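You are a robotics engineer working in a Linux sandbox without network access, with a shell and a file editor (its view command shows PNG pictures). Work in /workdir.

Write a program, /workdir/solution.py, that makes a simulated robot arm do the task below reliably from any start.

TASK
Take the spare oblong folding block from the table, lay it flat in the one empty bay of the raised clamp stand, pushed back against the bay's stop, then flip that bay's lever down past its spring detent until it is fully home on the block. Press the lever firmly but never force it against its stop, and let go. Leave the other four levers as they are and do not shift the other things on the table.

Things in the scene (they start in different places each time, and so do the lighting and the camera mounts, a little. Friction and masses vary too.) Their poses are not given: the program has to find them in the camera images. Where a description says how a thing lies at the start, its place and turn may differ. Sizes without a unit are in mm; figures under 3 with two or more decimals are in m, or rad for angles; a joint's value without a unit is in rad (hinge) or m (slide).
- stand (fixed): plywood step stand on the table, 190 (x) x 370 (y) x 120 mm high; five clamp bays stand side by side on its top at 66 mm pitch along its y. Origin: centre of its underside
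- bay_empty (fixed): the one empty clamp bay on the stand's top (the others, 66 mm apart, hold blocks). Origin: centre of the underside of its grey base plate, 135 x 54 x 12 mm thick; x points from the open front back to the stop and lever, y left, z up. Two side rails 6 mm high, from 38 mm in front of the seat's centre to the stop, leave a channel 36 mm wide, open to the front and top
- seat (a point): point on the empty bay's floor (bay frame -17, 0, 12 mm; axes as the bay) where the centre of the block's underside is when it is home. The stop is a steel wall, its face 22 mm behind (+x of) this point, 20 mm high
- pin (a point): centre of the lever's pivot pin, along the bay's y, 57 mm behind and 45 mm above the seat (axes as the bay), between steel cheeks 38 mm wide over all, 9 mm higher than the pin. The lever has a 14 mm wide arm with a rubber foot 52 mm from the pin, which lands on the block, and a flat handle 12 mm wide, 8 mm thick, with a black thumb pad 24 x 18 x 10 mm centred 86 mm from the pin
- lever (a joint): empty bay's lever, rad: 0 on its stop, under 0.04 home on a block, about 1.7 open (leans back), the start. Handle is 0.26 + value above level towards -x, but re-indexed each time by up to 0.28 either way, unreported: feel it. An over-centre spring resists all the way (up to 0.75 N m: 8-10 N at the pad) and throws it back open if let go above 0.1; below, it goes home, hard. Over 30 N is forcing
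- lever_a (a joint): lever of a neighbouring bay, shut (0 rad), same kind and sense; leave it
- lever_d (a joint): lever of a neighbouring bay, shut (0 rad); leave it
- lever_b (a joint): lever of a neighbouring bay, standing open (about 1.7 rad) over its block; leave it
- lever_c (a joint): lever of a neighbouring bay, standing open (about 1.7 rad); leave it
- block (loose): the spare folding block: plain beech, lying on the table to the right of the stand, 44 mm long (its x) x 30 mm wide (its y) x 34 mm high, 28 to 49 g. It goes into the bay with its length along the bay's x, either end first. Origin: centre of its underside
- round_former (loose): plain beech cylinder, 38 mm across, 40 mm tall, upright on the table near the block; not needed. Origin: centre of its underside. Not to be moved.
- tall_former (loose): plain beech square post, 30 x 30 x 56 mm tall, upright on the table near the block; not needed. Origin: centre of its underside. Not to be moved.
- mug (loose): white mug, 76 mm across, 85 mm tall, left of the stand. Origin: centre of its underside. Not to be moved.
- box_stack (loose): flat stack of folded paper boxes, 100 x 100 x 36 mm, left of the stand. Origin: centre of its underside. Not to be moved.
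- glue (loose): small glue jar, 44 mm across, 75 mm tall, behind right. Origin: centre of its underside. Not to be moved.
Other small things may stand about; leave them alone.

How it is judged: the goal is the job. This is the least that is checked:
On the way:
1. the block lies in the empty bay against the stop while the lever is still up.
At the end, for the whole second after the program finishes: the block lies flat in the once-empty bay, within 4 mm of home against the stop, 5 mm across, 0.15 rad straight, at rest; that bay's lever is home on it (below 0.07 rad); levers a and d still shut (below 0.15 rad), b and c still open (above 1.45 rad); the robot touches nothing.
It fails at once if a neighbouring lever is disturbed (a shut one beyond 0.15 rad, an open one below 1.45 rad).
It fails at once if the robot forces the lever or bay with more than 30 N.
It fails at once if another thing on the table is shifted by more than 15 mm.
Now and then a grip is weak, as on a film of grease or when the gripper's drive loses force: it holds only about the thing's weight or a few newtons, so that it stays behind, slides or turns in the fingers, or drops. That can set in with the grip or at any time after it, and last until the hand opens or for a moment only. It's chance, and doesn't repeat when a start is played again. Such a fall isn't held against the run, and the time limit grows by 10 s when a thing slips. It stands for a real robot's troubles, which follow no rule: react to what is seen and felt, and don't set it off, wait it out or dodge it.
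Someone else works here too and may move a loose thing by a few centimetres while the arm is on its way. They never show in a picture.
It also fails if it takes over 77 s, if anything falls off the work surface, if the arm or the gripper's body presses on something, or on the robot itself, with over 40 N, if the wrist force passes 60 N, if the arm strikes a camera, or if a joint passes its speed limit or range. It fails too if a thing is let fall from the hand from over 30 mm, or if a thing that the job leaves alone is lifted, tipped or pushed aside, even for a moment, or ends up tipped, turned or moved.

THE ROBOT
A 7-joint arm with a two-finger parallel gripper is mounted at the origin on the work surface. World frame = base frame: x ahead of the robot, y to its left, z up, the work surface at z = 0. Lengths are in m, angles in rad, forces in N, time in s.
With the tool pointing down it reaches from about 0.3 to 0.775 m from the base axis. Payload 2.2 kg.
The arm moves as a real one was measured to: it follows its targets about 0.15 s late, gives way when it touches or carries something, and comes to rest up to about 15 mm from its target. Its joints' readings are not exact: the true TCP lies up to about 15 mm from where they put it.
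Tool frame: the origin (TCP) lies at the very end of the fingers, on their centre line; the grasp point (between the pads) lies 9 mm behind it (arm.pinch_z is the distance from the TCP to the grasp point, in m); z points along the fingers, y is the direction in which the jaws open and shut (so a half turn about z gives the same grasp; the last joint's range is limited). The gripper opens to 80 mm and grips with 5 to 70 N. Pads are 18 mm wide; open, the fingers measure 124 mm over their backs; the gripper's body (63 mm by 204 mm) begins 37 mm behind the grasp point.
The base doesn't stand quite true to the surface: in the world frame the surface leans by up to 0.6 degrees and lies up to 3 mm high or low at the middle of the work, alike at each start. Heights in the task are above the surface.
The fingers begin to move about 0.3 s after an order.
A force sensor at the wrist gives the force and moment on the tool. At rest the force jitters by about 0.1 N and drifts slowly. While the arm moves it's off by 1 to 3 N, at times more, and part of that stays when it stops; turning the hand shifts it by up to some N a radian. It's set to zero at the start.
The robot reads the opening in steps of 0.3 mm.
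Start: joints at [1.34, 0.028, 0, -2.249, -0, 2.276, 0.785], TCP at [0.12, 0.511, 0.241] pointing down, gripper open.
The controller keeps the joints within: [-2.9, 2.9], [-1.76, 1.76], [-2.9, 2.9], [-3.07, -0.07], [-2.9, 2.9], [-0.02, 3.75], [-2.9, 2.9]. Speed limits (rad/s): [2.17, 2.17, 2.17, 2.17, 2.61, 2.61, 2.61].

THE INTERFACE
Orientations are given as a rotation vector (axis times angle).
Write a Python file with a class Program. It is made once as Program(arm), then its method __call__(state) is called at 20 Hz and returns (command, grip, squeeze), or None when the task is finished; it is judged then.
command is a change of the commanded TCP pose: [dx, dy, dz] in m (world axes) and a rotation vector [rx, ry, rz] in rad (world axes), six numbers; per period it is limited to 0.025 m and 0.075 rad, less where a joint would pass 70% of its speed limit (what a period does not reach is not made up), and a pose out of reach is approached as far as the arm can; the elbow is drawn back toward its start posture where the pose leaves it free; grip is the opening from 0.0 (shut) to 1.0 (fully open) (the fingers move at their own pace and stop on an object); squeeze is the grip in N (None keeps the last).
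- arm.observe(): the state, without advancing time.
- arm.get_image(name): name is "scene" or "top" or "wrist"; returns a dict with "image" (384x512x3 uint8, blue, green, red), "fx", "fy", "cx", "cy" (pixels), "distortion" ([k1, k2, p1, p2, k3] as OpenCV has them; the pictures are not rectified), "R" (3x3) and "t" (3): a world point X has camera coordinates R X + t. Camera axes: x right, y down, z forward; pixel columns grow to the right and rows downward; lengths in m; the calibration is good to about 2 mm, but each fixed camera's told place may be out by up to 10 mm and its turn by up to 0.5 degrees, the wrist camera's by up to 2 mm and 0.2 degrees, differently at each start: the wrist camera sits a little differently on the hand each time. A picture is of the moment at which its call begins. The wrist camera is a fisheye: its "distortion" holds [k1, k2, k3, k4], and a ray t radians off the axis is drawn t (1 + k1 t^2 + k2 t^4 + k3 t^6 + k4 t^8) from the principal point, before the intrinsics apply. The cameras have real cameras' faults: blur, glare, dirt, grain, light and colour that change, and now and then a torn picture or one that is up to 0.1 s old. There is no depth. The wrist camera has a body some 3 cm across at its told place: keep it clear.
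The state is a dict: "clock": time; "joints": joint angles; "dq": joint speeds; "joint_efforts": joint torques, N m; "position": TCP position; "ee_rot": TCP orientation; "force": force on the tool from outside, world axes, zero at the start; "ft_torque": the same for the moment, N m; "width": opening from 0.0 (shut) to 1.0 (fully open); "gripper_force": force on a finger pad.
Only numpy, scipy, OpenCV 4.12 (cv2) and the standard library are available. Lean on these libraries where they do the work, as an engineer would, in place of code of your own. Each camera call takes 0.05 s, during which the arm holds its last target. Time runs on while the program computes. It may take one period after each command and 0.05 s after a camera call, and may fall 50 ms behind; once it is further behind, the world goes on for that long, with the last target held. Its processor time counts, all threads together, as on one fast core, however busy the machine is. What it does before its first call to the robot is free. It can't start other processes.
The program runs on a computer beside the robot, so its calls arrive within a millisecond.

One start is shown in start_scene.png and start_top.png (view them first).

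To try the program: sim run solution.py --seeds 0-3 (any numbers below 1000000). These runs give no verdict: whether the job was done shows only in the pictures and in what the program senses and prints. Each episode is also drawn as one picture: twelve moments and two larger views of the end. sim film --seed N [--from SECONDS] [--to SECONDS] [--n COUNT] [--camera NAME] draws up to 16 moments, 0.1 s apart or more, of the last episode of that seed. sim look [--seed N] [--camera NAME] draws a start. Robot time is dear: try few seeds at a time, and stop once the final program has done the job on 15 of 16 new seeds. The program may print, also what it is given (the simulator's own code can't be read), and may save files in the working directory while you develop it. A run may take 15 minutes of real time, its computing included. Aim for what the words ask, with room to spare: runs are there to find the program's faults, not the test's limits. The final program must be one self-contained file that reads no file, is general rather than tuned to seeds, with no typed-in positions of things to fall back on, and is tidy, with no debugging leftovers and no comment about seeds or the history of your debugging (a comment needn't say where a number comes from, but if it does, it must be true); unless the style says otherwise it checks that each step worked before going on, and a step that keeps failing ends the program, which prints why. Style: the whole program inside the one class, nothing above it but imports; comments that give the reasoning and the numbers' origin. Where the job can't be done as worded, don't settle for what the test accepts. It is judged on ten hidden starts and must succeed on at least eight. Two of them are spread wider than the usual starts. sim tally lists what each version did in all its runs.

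View /workdir/start_scene.png

View /workdir/start_top.png

```bash
cd /workdir; ls -la; sim --help; sim run --help; sim look --help; sim film --help; nproc; python3 -V; python3 -c "import matplotlib"
```

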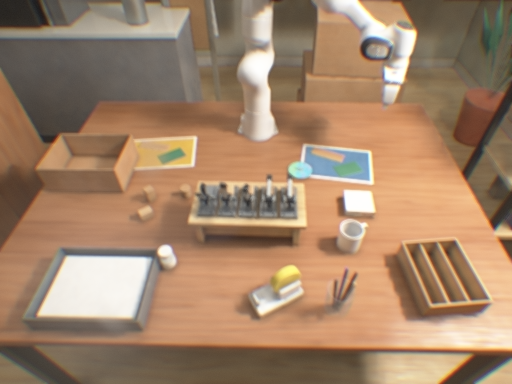

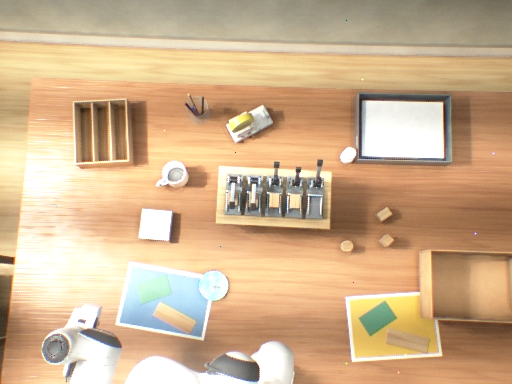

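```text
total 500
drwxr-xr-x  3 agent agent   4096 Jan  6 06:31 .
drwxr-xr-x 23 root  root    4096 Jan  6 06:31 ..
drwxr-xr-x  2 agent agent   4096 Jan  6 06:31 pics
-rw-r--r--  1 agent agent 233736 Jan  1  1970 start_scene.png
-rw-r--r--  1 agent agent 260643 Jan  1  1970 start_top.png
usage: sim [-h] {run,look,film,tally} ...

positional arguments:
  {run,look,film,tally}

options:
  -h, --help            show this help message and exit
usage: sim run [-h] [--seeds SEEDS] [--film] program

positional arguments:
  program

options:
  -h, --help     show this help message and exit
  --seeds SEEDS
  --film
usage: sim look [-h] [--seed SEED] [--camera CAMERA]

options:
  -h, --help       show this help message and exit
  --seed SEED
  --camera CAMERA
usage: sim film [-h] [--seed SEED] [--from START] [--to STOP] [--n N]
                [--camera CAMERA]

options:
  -h, --help       show this help message and exit
  --seed SEED
  --from START
  --to STOP
  --n N
  --camera CAMERA
4
Python 3.13.15
Traceback (most recent call last):
  File "<string>", line 1, in <module>
    import matplotlib
ModuleNotFoundError: No module named 'matplotlib'
```

```bash
cd /workdir; for s in 1 2 3; do sim look --seed $s --camera top; done; sim look --seed 1 --camera wrist; ls pics; sim tally
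```

```text
picture: /workdir/pics/look_1.png
picture: /workdir/pics/look_2.png
picture: /workdir/pics/look_3.png
picture: /workdir/pics/look_4.png
look_1.png
look_2.png
look_3.png
look_4.png
no runs yet
```

```bash
cd /workdir; python3 -c "
import cv2,numpy as np
a=[cv2.imread(f'pics/look_{i}.png') for i in (1,2,3,4)]
print([x.shape for x in a])
cv2.imwrite('v.png',np.vstack([np.hstack(a[:2]),np.hstack(a[2:])]))"
```

View /workdir/v.png

```text
[(384, 512, 3), (384, 512, 3), (384, 512, 3), (384, 512, 3)]
```

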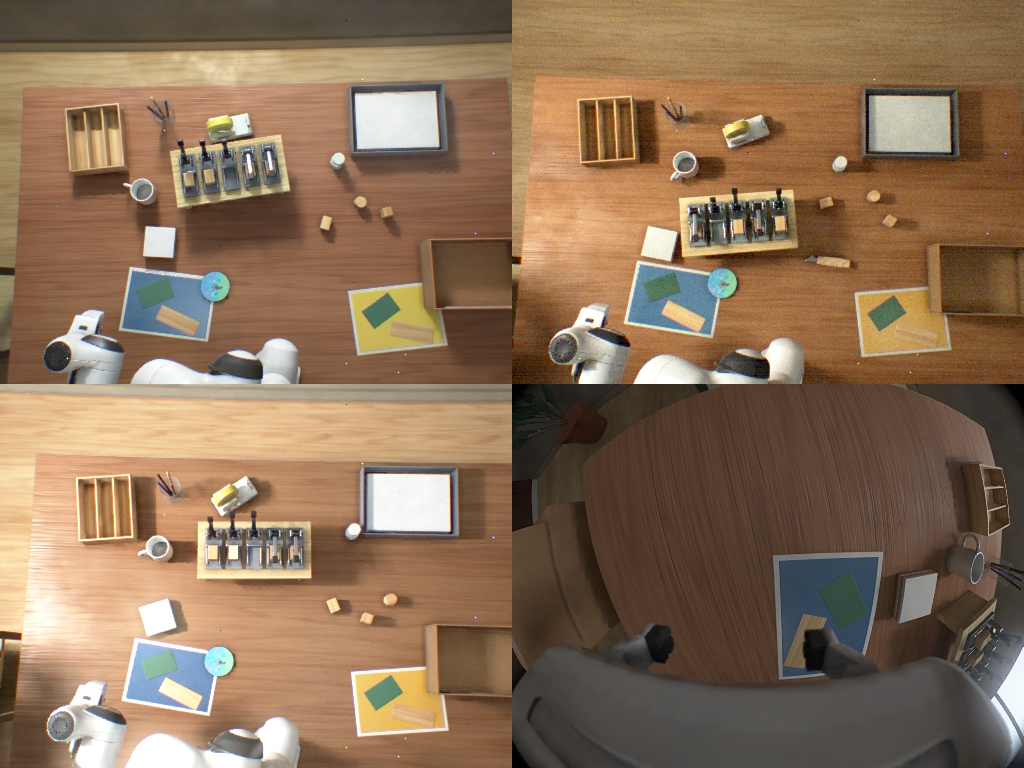

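```bash
cd /workdir; mkdir -p d; cat > p0.py <<'E'
import numpy as np, pickle, time, os
class Program:
    def __init__(s, arm):
        s.arm=arm
        print([a for a in dir(arm) if not a.startswith('_')], arm.pinch_z)
    def __call__(s, st):
        d={n:s.arm.get_image(n) for n in ('top','scene','wrist')}
        d['st']=st
        n=len([f for f in os.listdir('/workdir/d') if f.startswith('s0_')])
        pickle.dump(d,open(f'/workdir/d/s0_{n}.pk','wb'))
        np.set_printoptions(precision=4,suppress=True)
        if n==0:
          print(st)
          for k in ('top','scene','wrist'):
            print(k,{a:b for a,b in d[k].items() if a!='image'}, -np.array(d[k]['R']).T@d[k]['t'])
        return None
E
sim run p0.py --seeds 0-7; ls d pics
```

```text
seed 0: ran (1.45 s)
  peaks (forces smoothed over 0.04 s; joint_speed as a share of its limit): {'wrist_N': 0.05, 'joint_speed': 0.0}
  printed:
    ['PlanningError', 'get_image', 'observe', 'pinch_z'] 0.0088
seed 1: ran (1.45 s)
  peaks (forces smoothed over 0.04 s; joint_speed as a share of its limit): {'wrist_N': 0.05, 'joint_speed': 0.0}
  printed:
    ['PlanningError', 'get_image', 'observe', 'pinch_z'] 0.0088
seed 2: ran (1.45 s)
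  peaks (forces smoothed over 0.04 s; joint_speed as a share of its limit): {'wrist_N': 0.05, 'joint_speed': 0.0}
  printed:
    ['PlanningError', 'get_image', 'observe', 'pinch_z'] 0.0088
seed 3: ran (1.45 s)
  peaks (forces smoothed over 0.04 s; joint_speed as a share of its limit): {'wrist_N': 0.05, 'joint_speed': 0.0}
  printed:
    ['PlanningError', 'get_image', 'observe', 'pinch_z'] 0.0088
    {'clock': 0.0, 'joints': array([ 1.3399,  0.0312,  0.0001, -2.2481,  0.    ,  2.2764,  0.7854]), 'dq': array([ 0.    ,  0.0004, -0.0001, -0.0003,  0.0001, -0.0004,  0.0001]), 'joint_efforts': array([ -0.0908, -30.1218,  -0.0486,  21.2313,   0.4818,   2.4448,
            -0.0182]), 'position': array([0.1201, 0.511 , 0.2396]), 'ee_rot': array([ 2.461 ,  1.9497, -0.0036]), 'force': array([0., 0., 0.]), 'ft_torque': array([-0.0037, -0.0051, -0.0078]), 'gripper_force': 0.0, 'width': 1.0017391304347827}
    top {'fx': 565.84, 'fy': 565.84, 'cx': 263.1, 'cy': 198.62, 'distortion': array([0.0956, 0.    , 0.    , 0.    , 0.    ]), 'R': array([[ 0.0234, -0.9997,  0.0009],
           [-0.9911, -0.0233, -0.1313],
           [ 0.1313,  0.0021, -0.9913]]), 't': array([0.0169, 0.5406, 1.8854])} [0.2877 0.0254 1.9401]
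    scene {'fx': 345.12, 'fy': 344.74666666666667, 'cx': 263.21733333333333, 'cy': 191.98, 'distortion': array([-0.0546,  0.0641,  0.0003, -0.    , -0.0207]), 'R': array([[-0.0286,  0.9996, -0.0076],
           [ 0.7348,  0.0158, -0.6781],
           [-0.6777, -0.025 , -0.7349]]), 't': array([ 0.0054, -0.3321,  1.6054])} [1.3321 0.04   0.9548]
    wrist {'fx': 197.94240000000002, 'fy': 197.9968, 'cx': 254.5112, 'cy': 192.7416, 'distortion': array([-0.0237,  0.0026, -0.002 ,  0.0001]), 'R': array([[ 0.9734, -0.2289,  0.    ],
           [-0.2171, -0.923 ,  0.3179],
           [-0.0728, -0.3094, -0.9481]]), 't': array([-0.0169,  0.4561,  0.5032])} [0.1521 0.5728 0.3321]
seed 4: ran (1.45 s)
  peaks (forces smoothed over 0.04 s; joint_speed as a share of its limit): {'wrist_N': 0.05, 'joint_speed': 0.0}
  printed:
    ['PlanningError', 'get_image', 'observe', 'pinch_z'] 0.0088
seed 5: ran (1.45 s)
  peaks (forces smoothed over 0.04 s; joint_speed as a share of its limit): {'wrist_N': 0.05, 'joint_speed': 0.0}
  printed:
    ['PlanningError', 'get_image', 'observe', 'pinch_z'] 0.0088
seed 6: ran (1.45 s)
  peaks (forces smoothed over 0.04 s; joint_speed as a share of its limit): {'wrist_N': 0.05, 'joint_speed': 0.0}
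  printed:
    ['PlanningError', 'get_image', 'observe', 'pinch_z'] 0.0088
seed 7: ran (1.45 s)
  peaks (forces smoothed over 0.04 s; joint_speed as a share of its limit): {'wrist_N': 0.05, 'joint_speed': 0.0}
  printed:
    ['PlanningError', 'get_image', 'observe', 'pinch_z'] 0.0088
8 run
d:
s0_0.pk
s0_1.pk
s0_2.pk
s0_3.pk
s0_4.pk
s0_5.pk
s0_6.pk
s0_7.pk

pics:
look_1.png
look_2.png
look_3.png
look_4.png
```

```bash
cd /workdir; cat > u.py <<'E'
import cv2,numpy as np,pickle
from scipy.spatial.transform import Rotation as Ro
np.set_printoptions(precision=4,suppress=True,linewidth=160)
def proj(c,X):
    X=np.asarray(X,float); P=X@np.array(c['R']).T+c['t']; k=c['distortion']
    if len(k)==4:
        r=np.hypot(P[...,0],P[...,1])+1e-12; t=np.arctan2(r,P[...,2]); t2=t*t
        s=t*(1+t2*(k[0]+t2*(k[1]+t2*(k[2]+t2*k[3]))))/r
        x,y=P[...,0]*s,P[...,1]*s
    else:
        a,b=P[...,0]/P[...,2],P[...,1]/P[...,2]; r=a*a+b*b; s=1+r*(k[0]+r*(k[1]+r*k[4]))
        x=a*s+2*k[2]*a*b+k[3]*(r+2*a*a); y=b*s+k[2]*(r+2*b*b)+2*k[3]*a*b
    return np.stack([x*c['fx']+c['cx'],y*c['fy']+c['cy']],-1)
def ortho(c,x0,x1,y0,y1,z,res):
    xs=np.arange(x1,x0,-res); ys=np.arange(y1,y0,-res)
    X,Y=np.meshgrid(xs,ys,indexing='ij')
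    uv=proj(c,np.stack([X,Y,np.full_like(X,z)],-1)).astype(np.float32)
    return cv2.remap(c['image'],uv[...,0],uv[...,1],cv2.INTER_CUBIC)
def grid(ims,n):
    while len(ims)%n: ims.append(ims[0]*0)
    return np.vstack([np.hstack(ims[i:i+n]) for i in range(0,len(ims),n)])
E
python3 -c "
from u import *
D=[pickle.load(open(f'd/s0_{i}.pk','rb')) for i in range(8)]
cv2.imwrite('v.png',grid([ortho(d['top'],.3,.8,-.55,.35,.12,.001) for d in D],2))
cv2.imwrite('v2.png',grid([ortho(d['scene'],.3,.8,-.55,.35,.12,.001) for d in D],2))
for d in D:
  s=d['st'];R=Ro.from_rotvec(s['ee_rot']).as_matrix();c=d['wrist']
  print(R.T@(-c['R'].T@c['t']-s['position']),Ro.from_matrix(R.T@c['R'].T).as_rotvec(),s['position'],-d['top']['R'].T@d['top']['t'])
"
```

View /workdir/v.png

View /workdir/v2.png

```text
[ 0.0672  0.017  -0.0928] [-0.2516 -0.2516  1.5563] [0.1201 0.511  0.2396] [0.2877 0.0254 1.9401]
[ 0.0672  0.017  -0.0928] [-0.2515 -0.2516  1.5563] [0.1201 0.511  0.2396] [0.2741 0.0412 1.9422]
[ 0.0672  0.017  -0.0928] [-0.2515 -0.2516  1.5563] [0.1201 0.511  0.2396] [0.2593 0.0266 1.931 ]
[ 0.0672  0.017  -0.0928] [-0.2515 -0.2516  1.5563] [0.1201 0.511  0.2396] [0.2826 0.0148 1.9123]
[ 0.0672  0.017  -0.0928] [-0.2515 -0.2516  1.5563] [0.1201 0.511  0.2396] [0.2627 0.0137 1.9303]
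[ 0.0672  0.017  -0.0928] [-0.2515 -0.2516  1.5563] [0.1201 0.511  0.2396] [0.2731 0.0366 1.9201]
[ 0.0672  0.017  -0.0928] [-0.2516 -0.2516  1.5563] [0.1201 0.511  0.2396] [0.2982 0.0116 1.9252]
[ 0.0672  0.017  -0.0928] [-0.2515 -0.2516  1.5563] [0.1201 0.511  0.2396] [0.2573 0.0156 1.9148]
```

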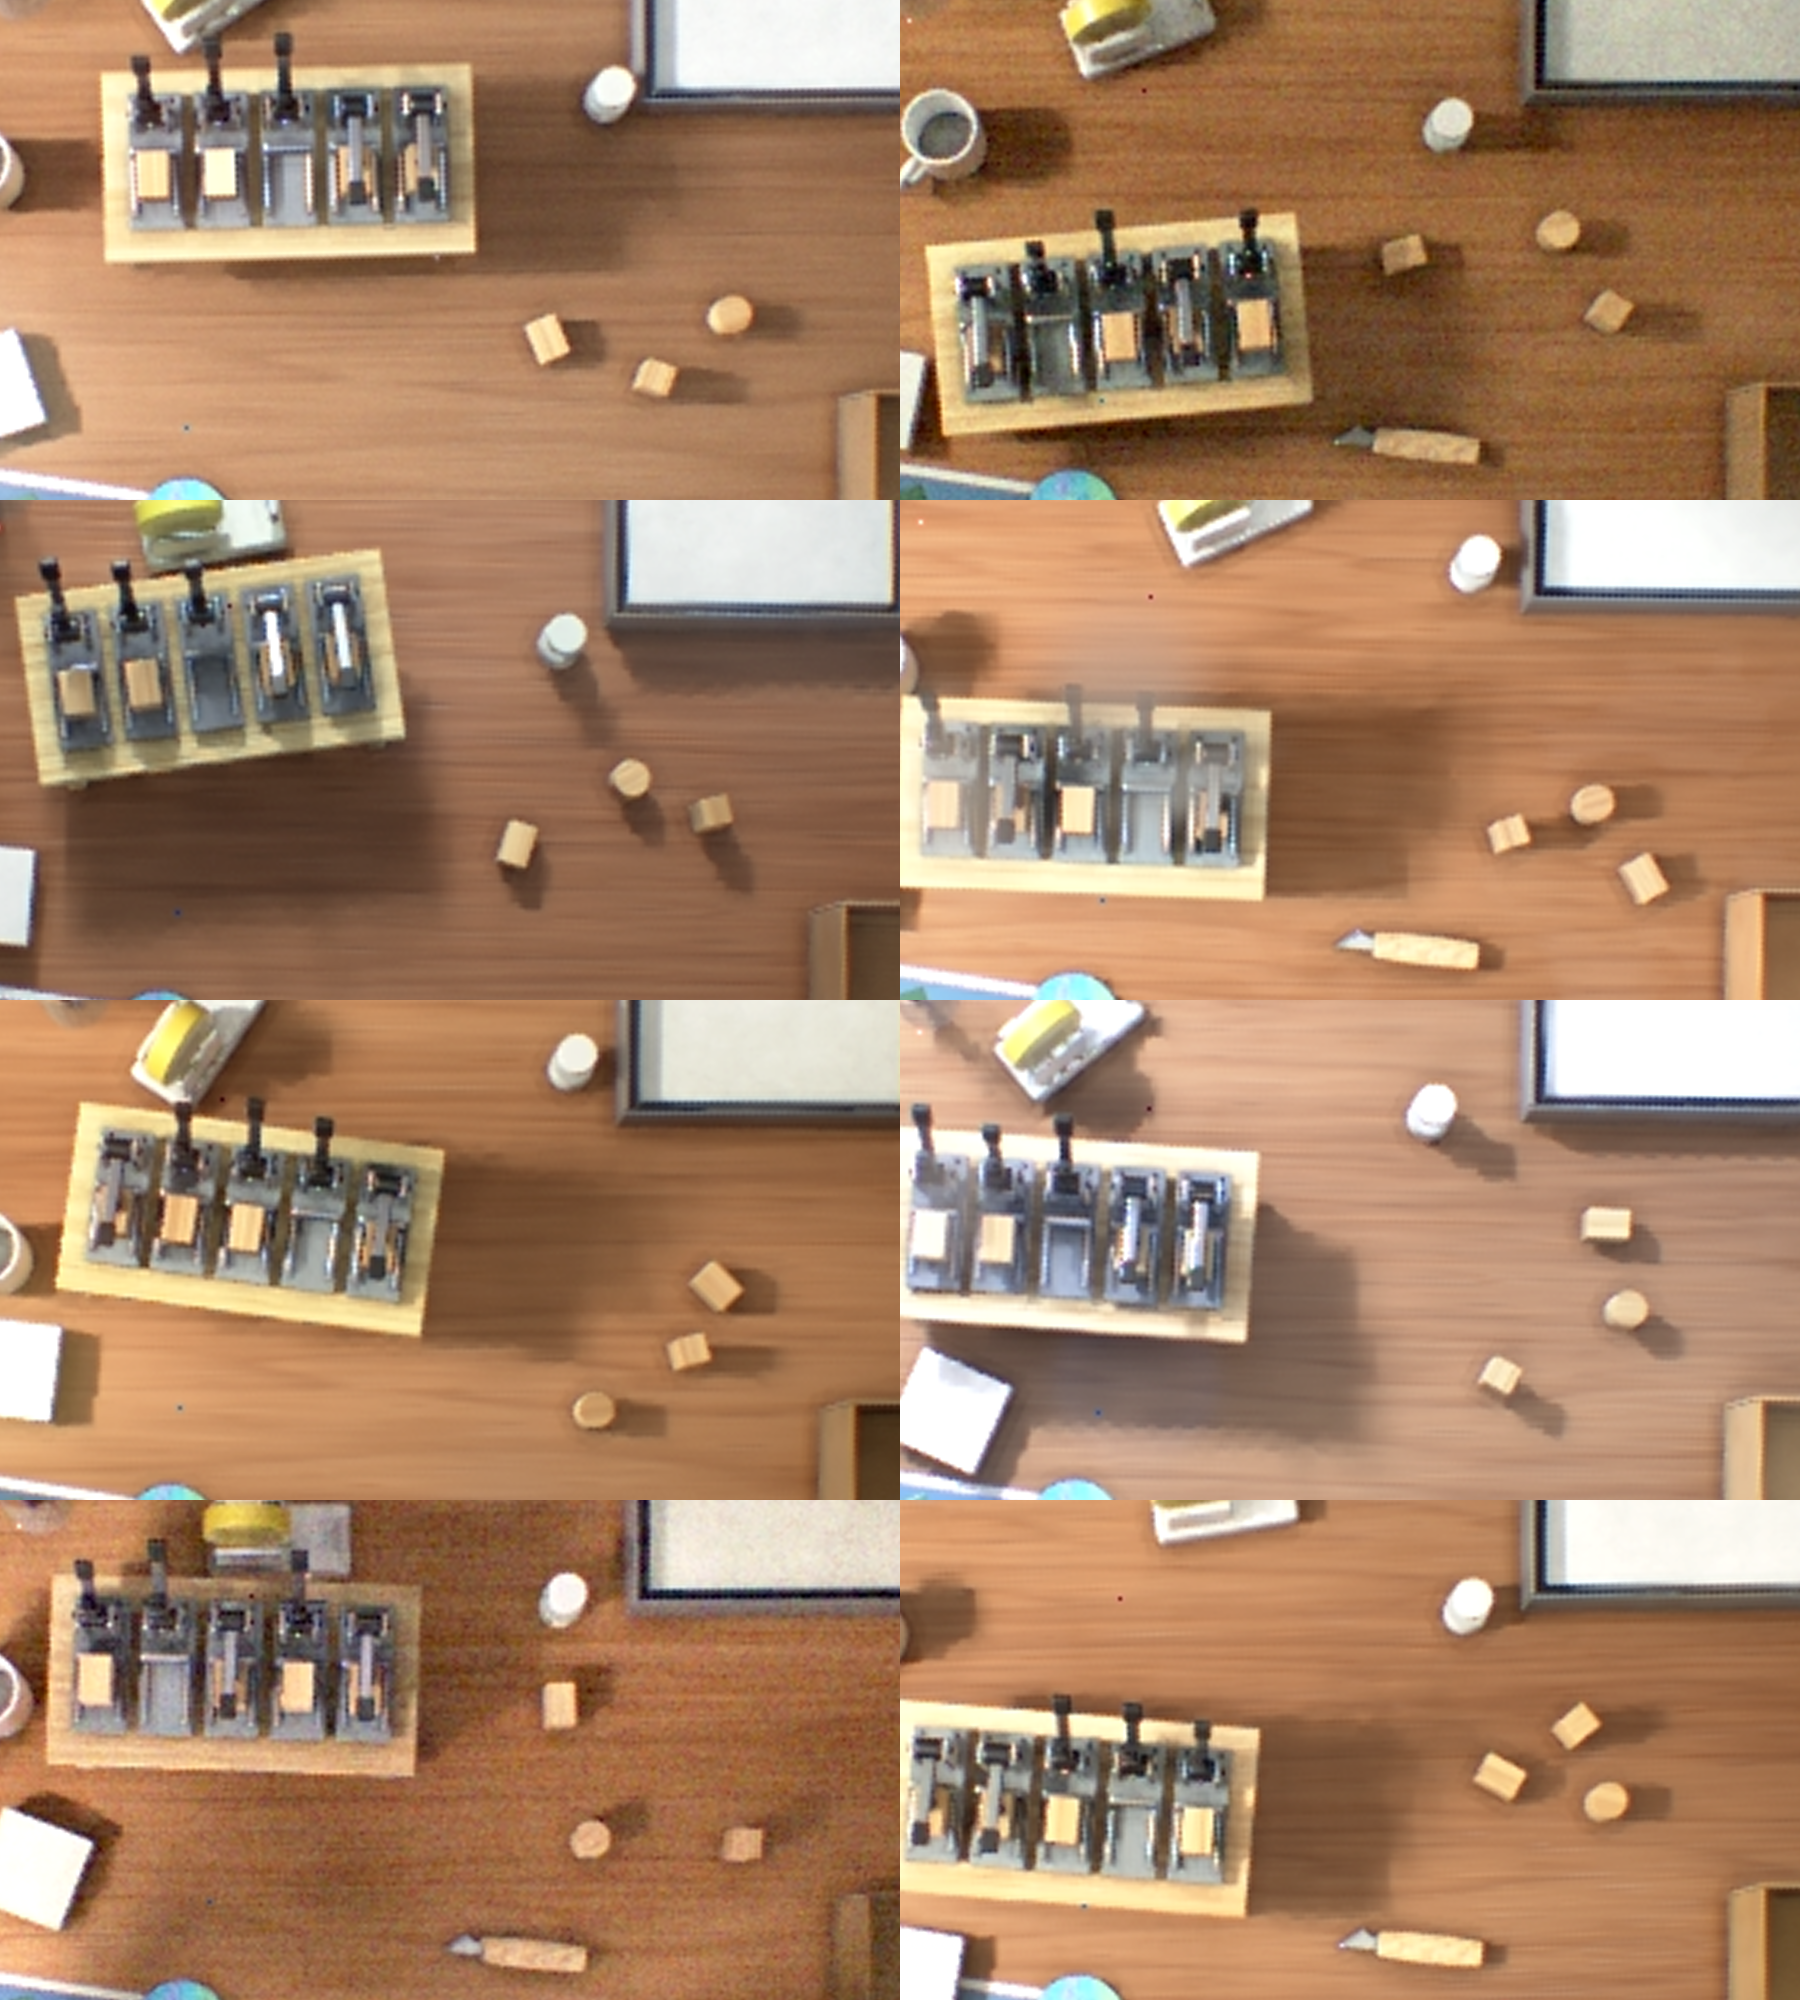

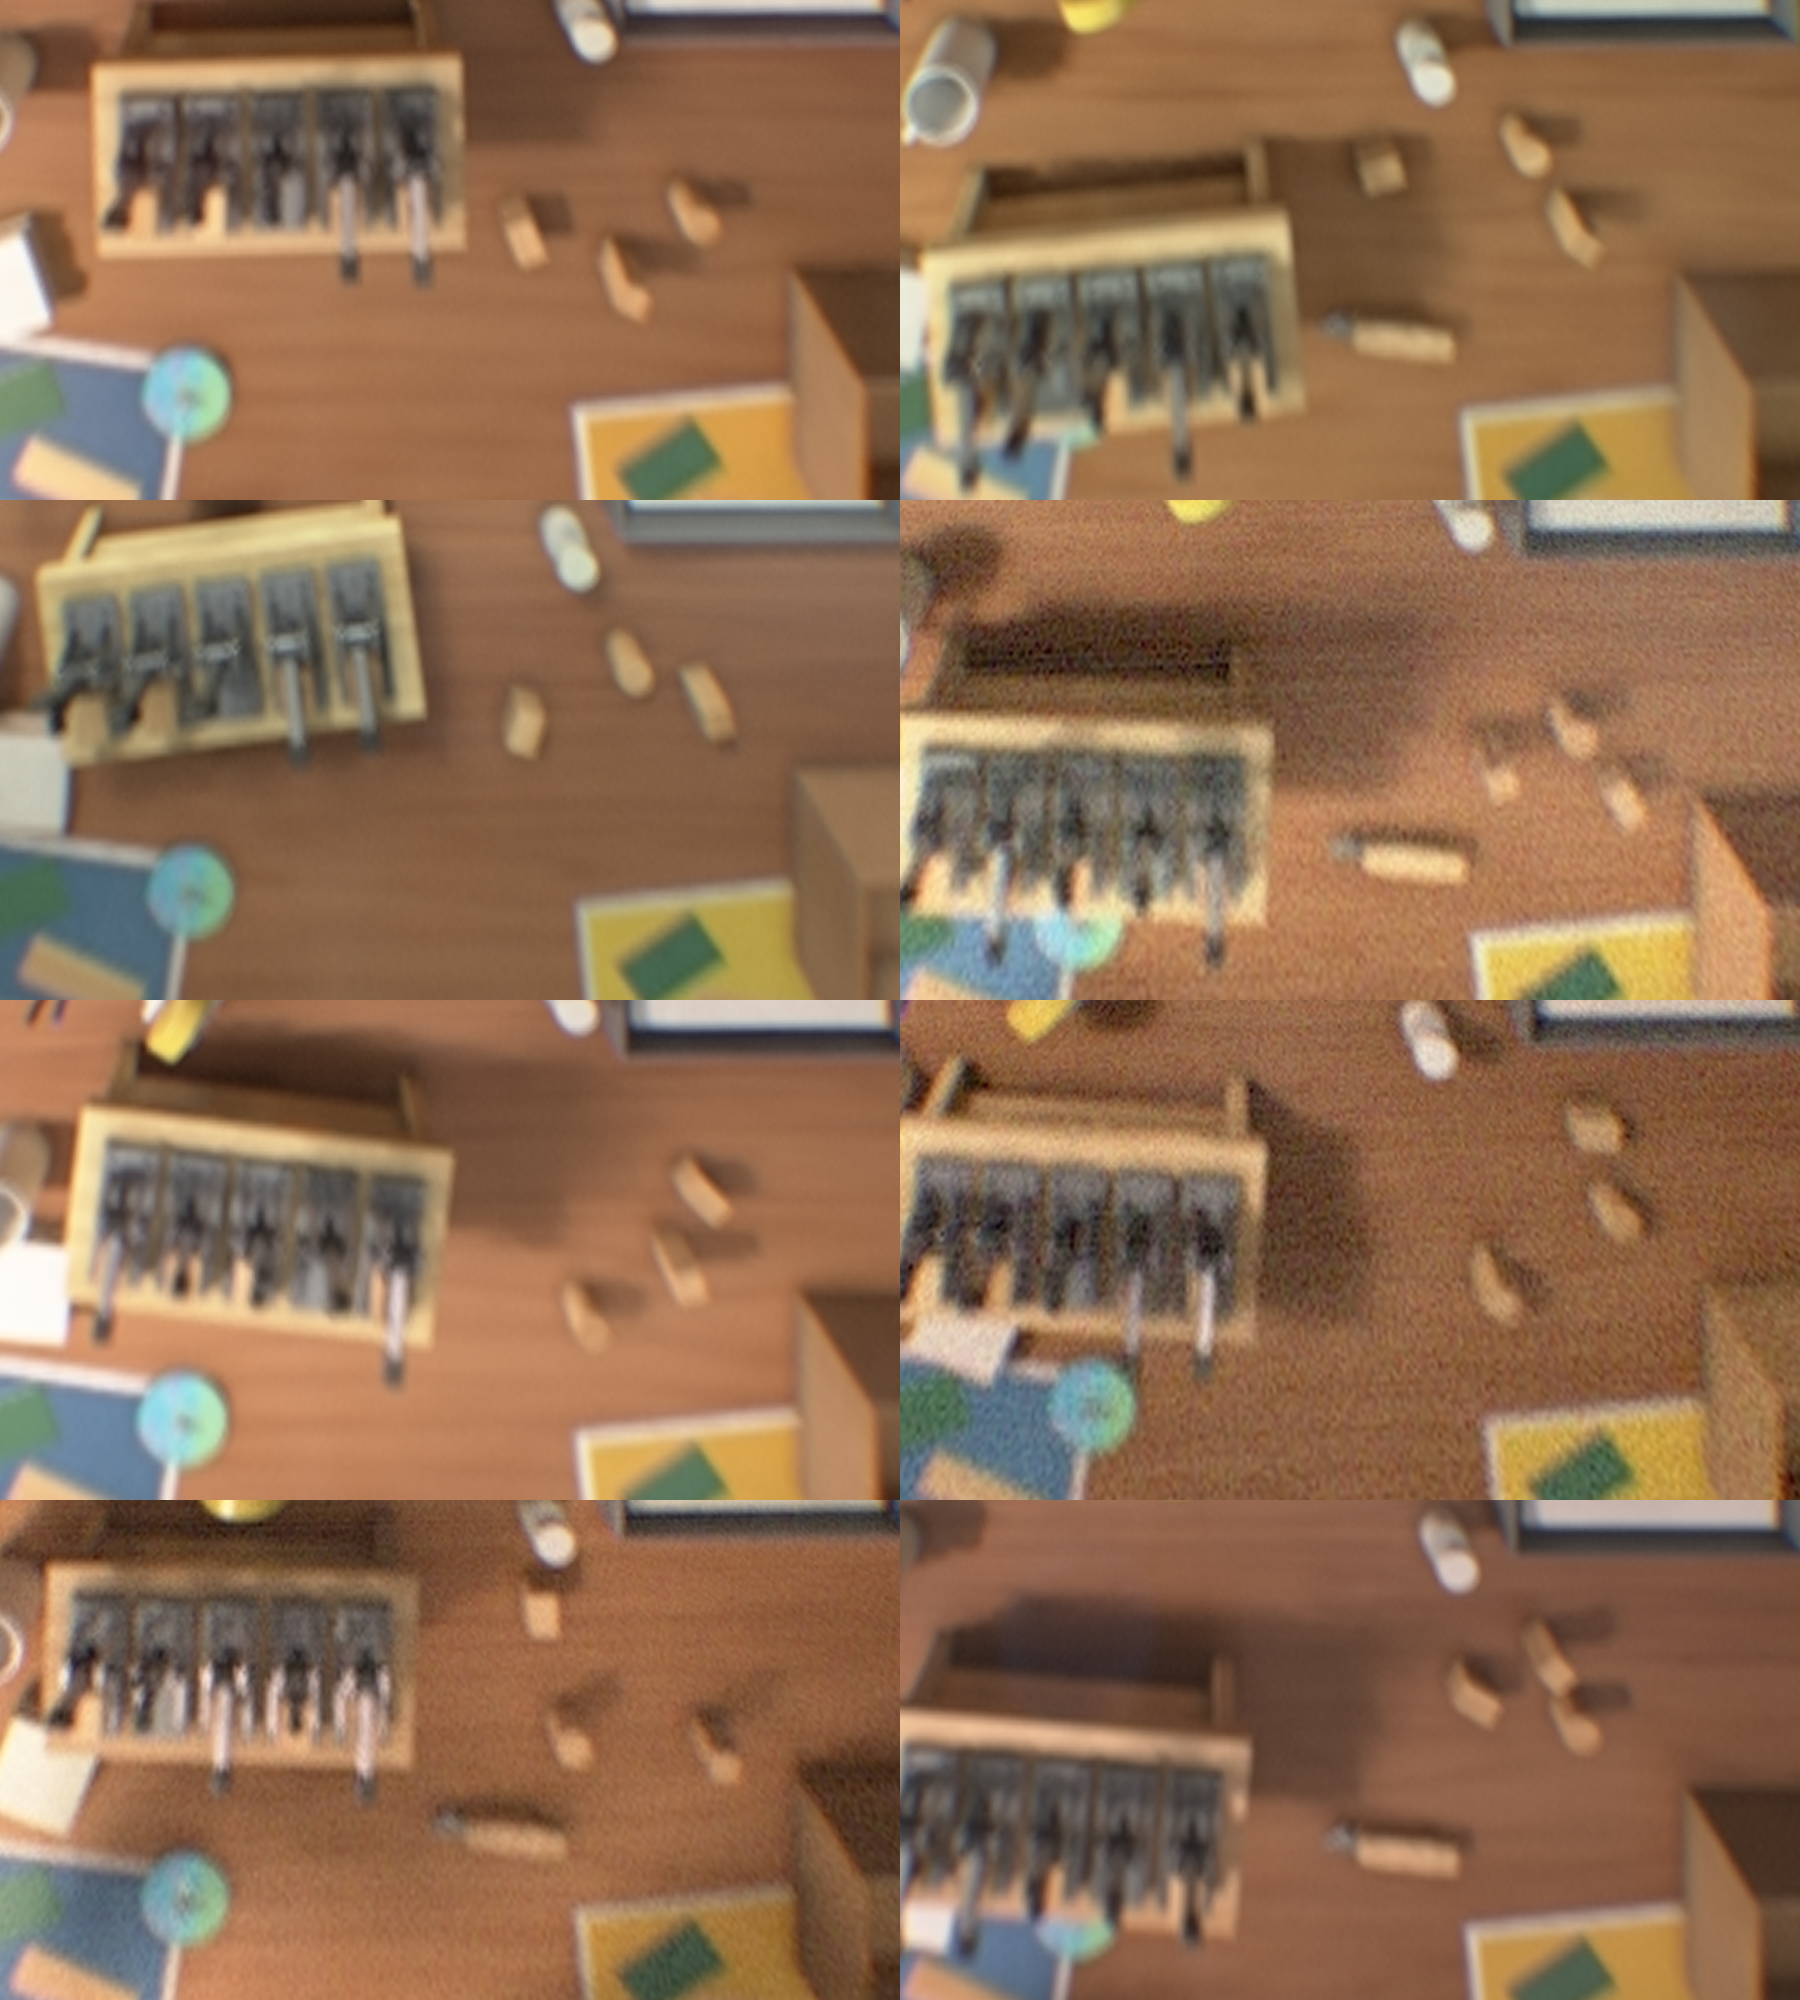

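```bash
cd /workdir; cat > t1.py <<'E'
from u import *
import time
def find_stand(c):
    res=.003; x1,y1=.95,.55
    im=ortho(c,.2,x1,-.55,y1,.128,res).astype(np.float32)
    f=im[...,2]+im[...,1]-1.3*im[...,0]
    n=75; g=(n-np.arange(2*n+1))*res; X,Y=np.meshgrid(g[25:-25],g,indexing='ij')
    best=(-1,)
    for yaw in np.arange(-.6,.61,.03):
        a=X*np.cos(yaw)+Y*np.sin(yaw); b=-X*np.sin(yaw)+Y*np.cos(yaw)
        top=(abs(a+.005)<.093)&(abs(b)<.183); bb=(b+.033)%.066-.033
        plate=(abs(a)<.0675)&(abs(b)<.159)
        rim=top&~plate; plate&=(abs(bb)<.027)&~((abs(a+.017)<.026)&(abs(bb)<.018))
        T=(rim/rim.sum()-plate/plate.sum()).astype(np.float32)
        r=cv2.matchTemplate(f,T,cv2.TM_CCORR)
        _,v,_,(j,i)=cv2.minMaxLoc(r)
        if v>best[0]: best=(v,x1-(i+n-25)*res,y1-(j+n)*res,yaw)
    return best
if __name__=='__main__':
  for i in range(8):
    d=pickle.load(open(f'd/s0_{i}.pk','rb')); t=time.time(); print(np.array(find_stand(d['top'])),time.time()-t)
E
python3 t1.py
cat > p1.py <<'E'
import sys; sys.path.insert(0,'/workdir')
import numpy as np, pickle, cv2
from scipy.spatial.transform import Rotation as Ro
E
sed -n '3,$p' u.py >> p1.py; sed -n '3,19p' t1.py >> p1.py; cat >> p1.py <<'E'
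def tool(yaw,tilt=0): return Ro.from_euler('z',yaw)*Ro.from_euler('y',-tilt)*Ro.from_euler('x',np.pi)
class Program:
    def __init__(s, arm):
        s.arm=arm; s.g=s.run(); s.grip=1.; s.log=[]; s.ims=[]
    def __call__(s, st):
        s.st=st
        c=next(s.g,None)
        if c is None:
            pickle.dump((s.log,s.ims,s.b),open('/workdir/d/r1_%d.pk'%(s.b[1]*1e3+s.b[2]*1e6),'wb')); return None
        s.log.append((st,s.p.copy(),s.R.as_rotvec()))
        return c,s.grip,20
    def move(s,p,R,T,wait=.8):
        p0,R0=s.p.copy(),s.R; dr=(R*R0.inv()).as_rotvec(); n=int(T*20); last=0
        for i in range(1,n+1):
            u=i/n; u=u*u*(3-2*u); c=np.r_[(p-p0),dr]*(u-last); last=u
            s.p=s.p+c[:3]; s.R=Ro.from_rotvec(c[3:])*s.R
            yield c
        for i in range(int(wait*20)): yield np.zeros(6)
        print(round(s.st['clock'],2),s.st['position']-s.p,(Ro.from_rotvec(s.st['ee_rot'])*s.R.inv()).as_rotvec(),s.st['force'])
    def snap(s): s.ims.append((s.arm.get_image('wrist'),s.arm.observe()))
    def run(s):
        s.p=s.st['position'].copy(); s.R=Ro.from_rotvec(s.st['ee_rot'])
        s.top=s.arm.get_image('top'); s.ims.append((s.top,s.st)); s.b=b=find_stand(s.top); print(b)
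        B=Ro.from_euler('z',b[3]); o=np.array([b[1],b[2],.132])
        W=lambda *v:o+B.apply(v)
        yield from s.move(W(-.15,0,.2),tool(b[3],.3),2.5); s.snap()
        yield from s.move(W(-.07,0,.11),tool(b[3],.55),1.2); s.snap()
        s.grip=.375
        yield from s.move(W(-.09,0,.06),tool(b[3],.55),1); s.snap()
        s.grip=0
        yield from s.move(W(0,0,.2),tool(b[3],0),1.5); s.snap()
        yield from s.move(W(0.03,0,.17),tool(b[3]-1.57,0),1.8); s.snap()
        s.grip=1
        yield from s.move(np.array([.45,-.28,.25]),tool(0),2); s.snap()
        yield from s.move(np.array([.45,-.28,.14]),tool(0),1); s.snap()
        for k in range(10):
            yield from s.move(s.p+[0.002*(1 if k<5 else -1),0,0],s.R,.1,.4)
E
sim run p1.py --seeds 0-2
```

```text
[124.3335   0.641    0.061    0.03  ] 0.06691789627075195
[138.7372   0.479    0.127    0.09  ] 0.057405710220336914
[115.6101   0.638    0.142    0.12  ] 0.055871009826660156
[102.5211   0.506    0.166   -0.03  ] 0.05645394325256348
[137.4733   0.584    0.1     -0.12  ] 0.05211305618286133
[113.2866   0.569    0.181   -0.06  ] 0.052501678466796875
[110.2634   0.632    0.118   -0.03  ] 0.05439567565917969
[125.1918   0.494    0.181   -0.06  ] 0.05584073066711426
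seed 0: stopped at 0.00 s: the program stopped with an error, or used up its computing time (0.0 s)
  peaks (forces smoothed over 0.04 s; joint_speed as a share of its limit): {'wrist_N': 0.0, 'joint_speed': 0.0}
  printed:
    Traceback (most recent call last):
      File "/workdir/p1.py", line 40
        def tool(yaw,tilt=0): return Ro.from_euler('z',yaw)*Ro.from_euler('y',-tilt)*Ro.from_euler('x',np.pi)
        ^^^
    IndentationError: expected an indented block after 'if' statement on line 39
seed 1: stopped at 0.00 s: the program stopped with an error, or used up its computing time (0.0 s)
  peaks (forces smoothed over 0.04 s; joint_speed as a share of its limit): {'wrist_N': 0.0, 'joint_speed': 0.0}
  printed:
    Traceback (most recent call last):
      File "/workdir/p1.py", line 40
        def tool(yaw,tilt=0): return Ro.from_euler('z',yaw)*Ro.from_euler('y',-tilt)*Ro.from_euler('x',np.pi)
        ^^^
    IndentationError: expected an indented block after 'if' statement on line 39
seed 2: stopped at 0.00 s: the program stopped with an error, or used up its computing time (0.0 s)
  peaks (forces smoothed over 0.04 s; joint_speed as a share of its limit): {'wrist_N': 0.0, 'joint_speed': 0.0}
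  printed:
    Traceback (most recent call last):
      File "/workdir/p1.py", line 40
        def tool(yaw,tilt=0): return Ro.from_euler('z',yaw)*Ro.from_euler('y',-tilt)*Ro.from_euler('x',np.pi)
        ^^^
    IndentationError: expected an indented block after 'if' statement on line 39
3 run
```

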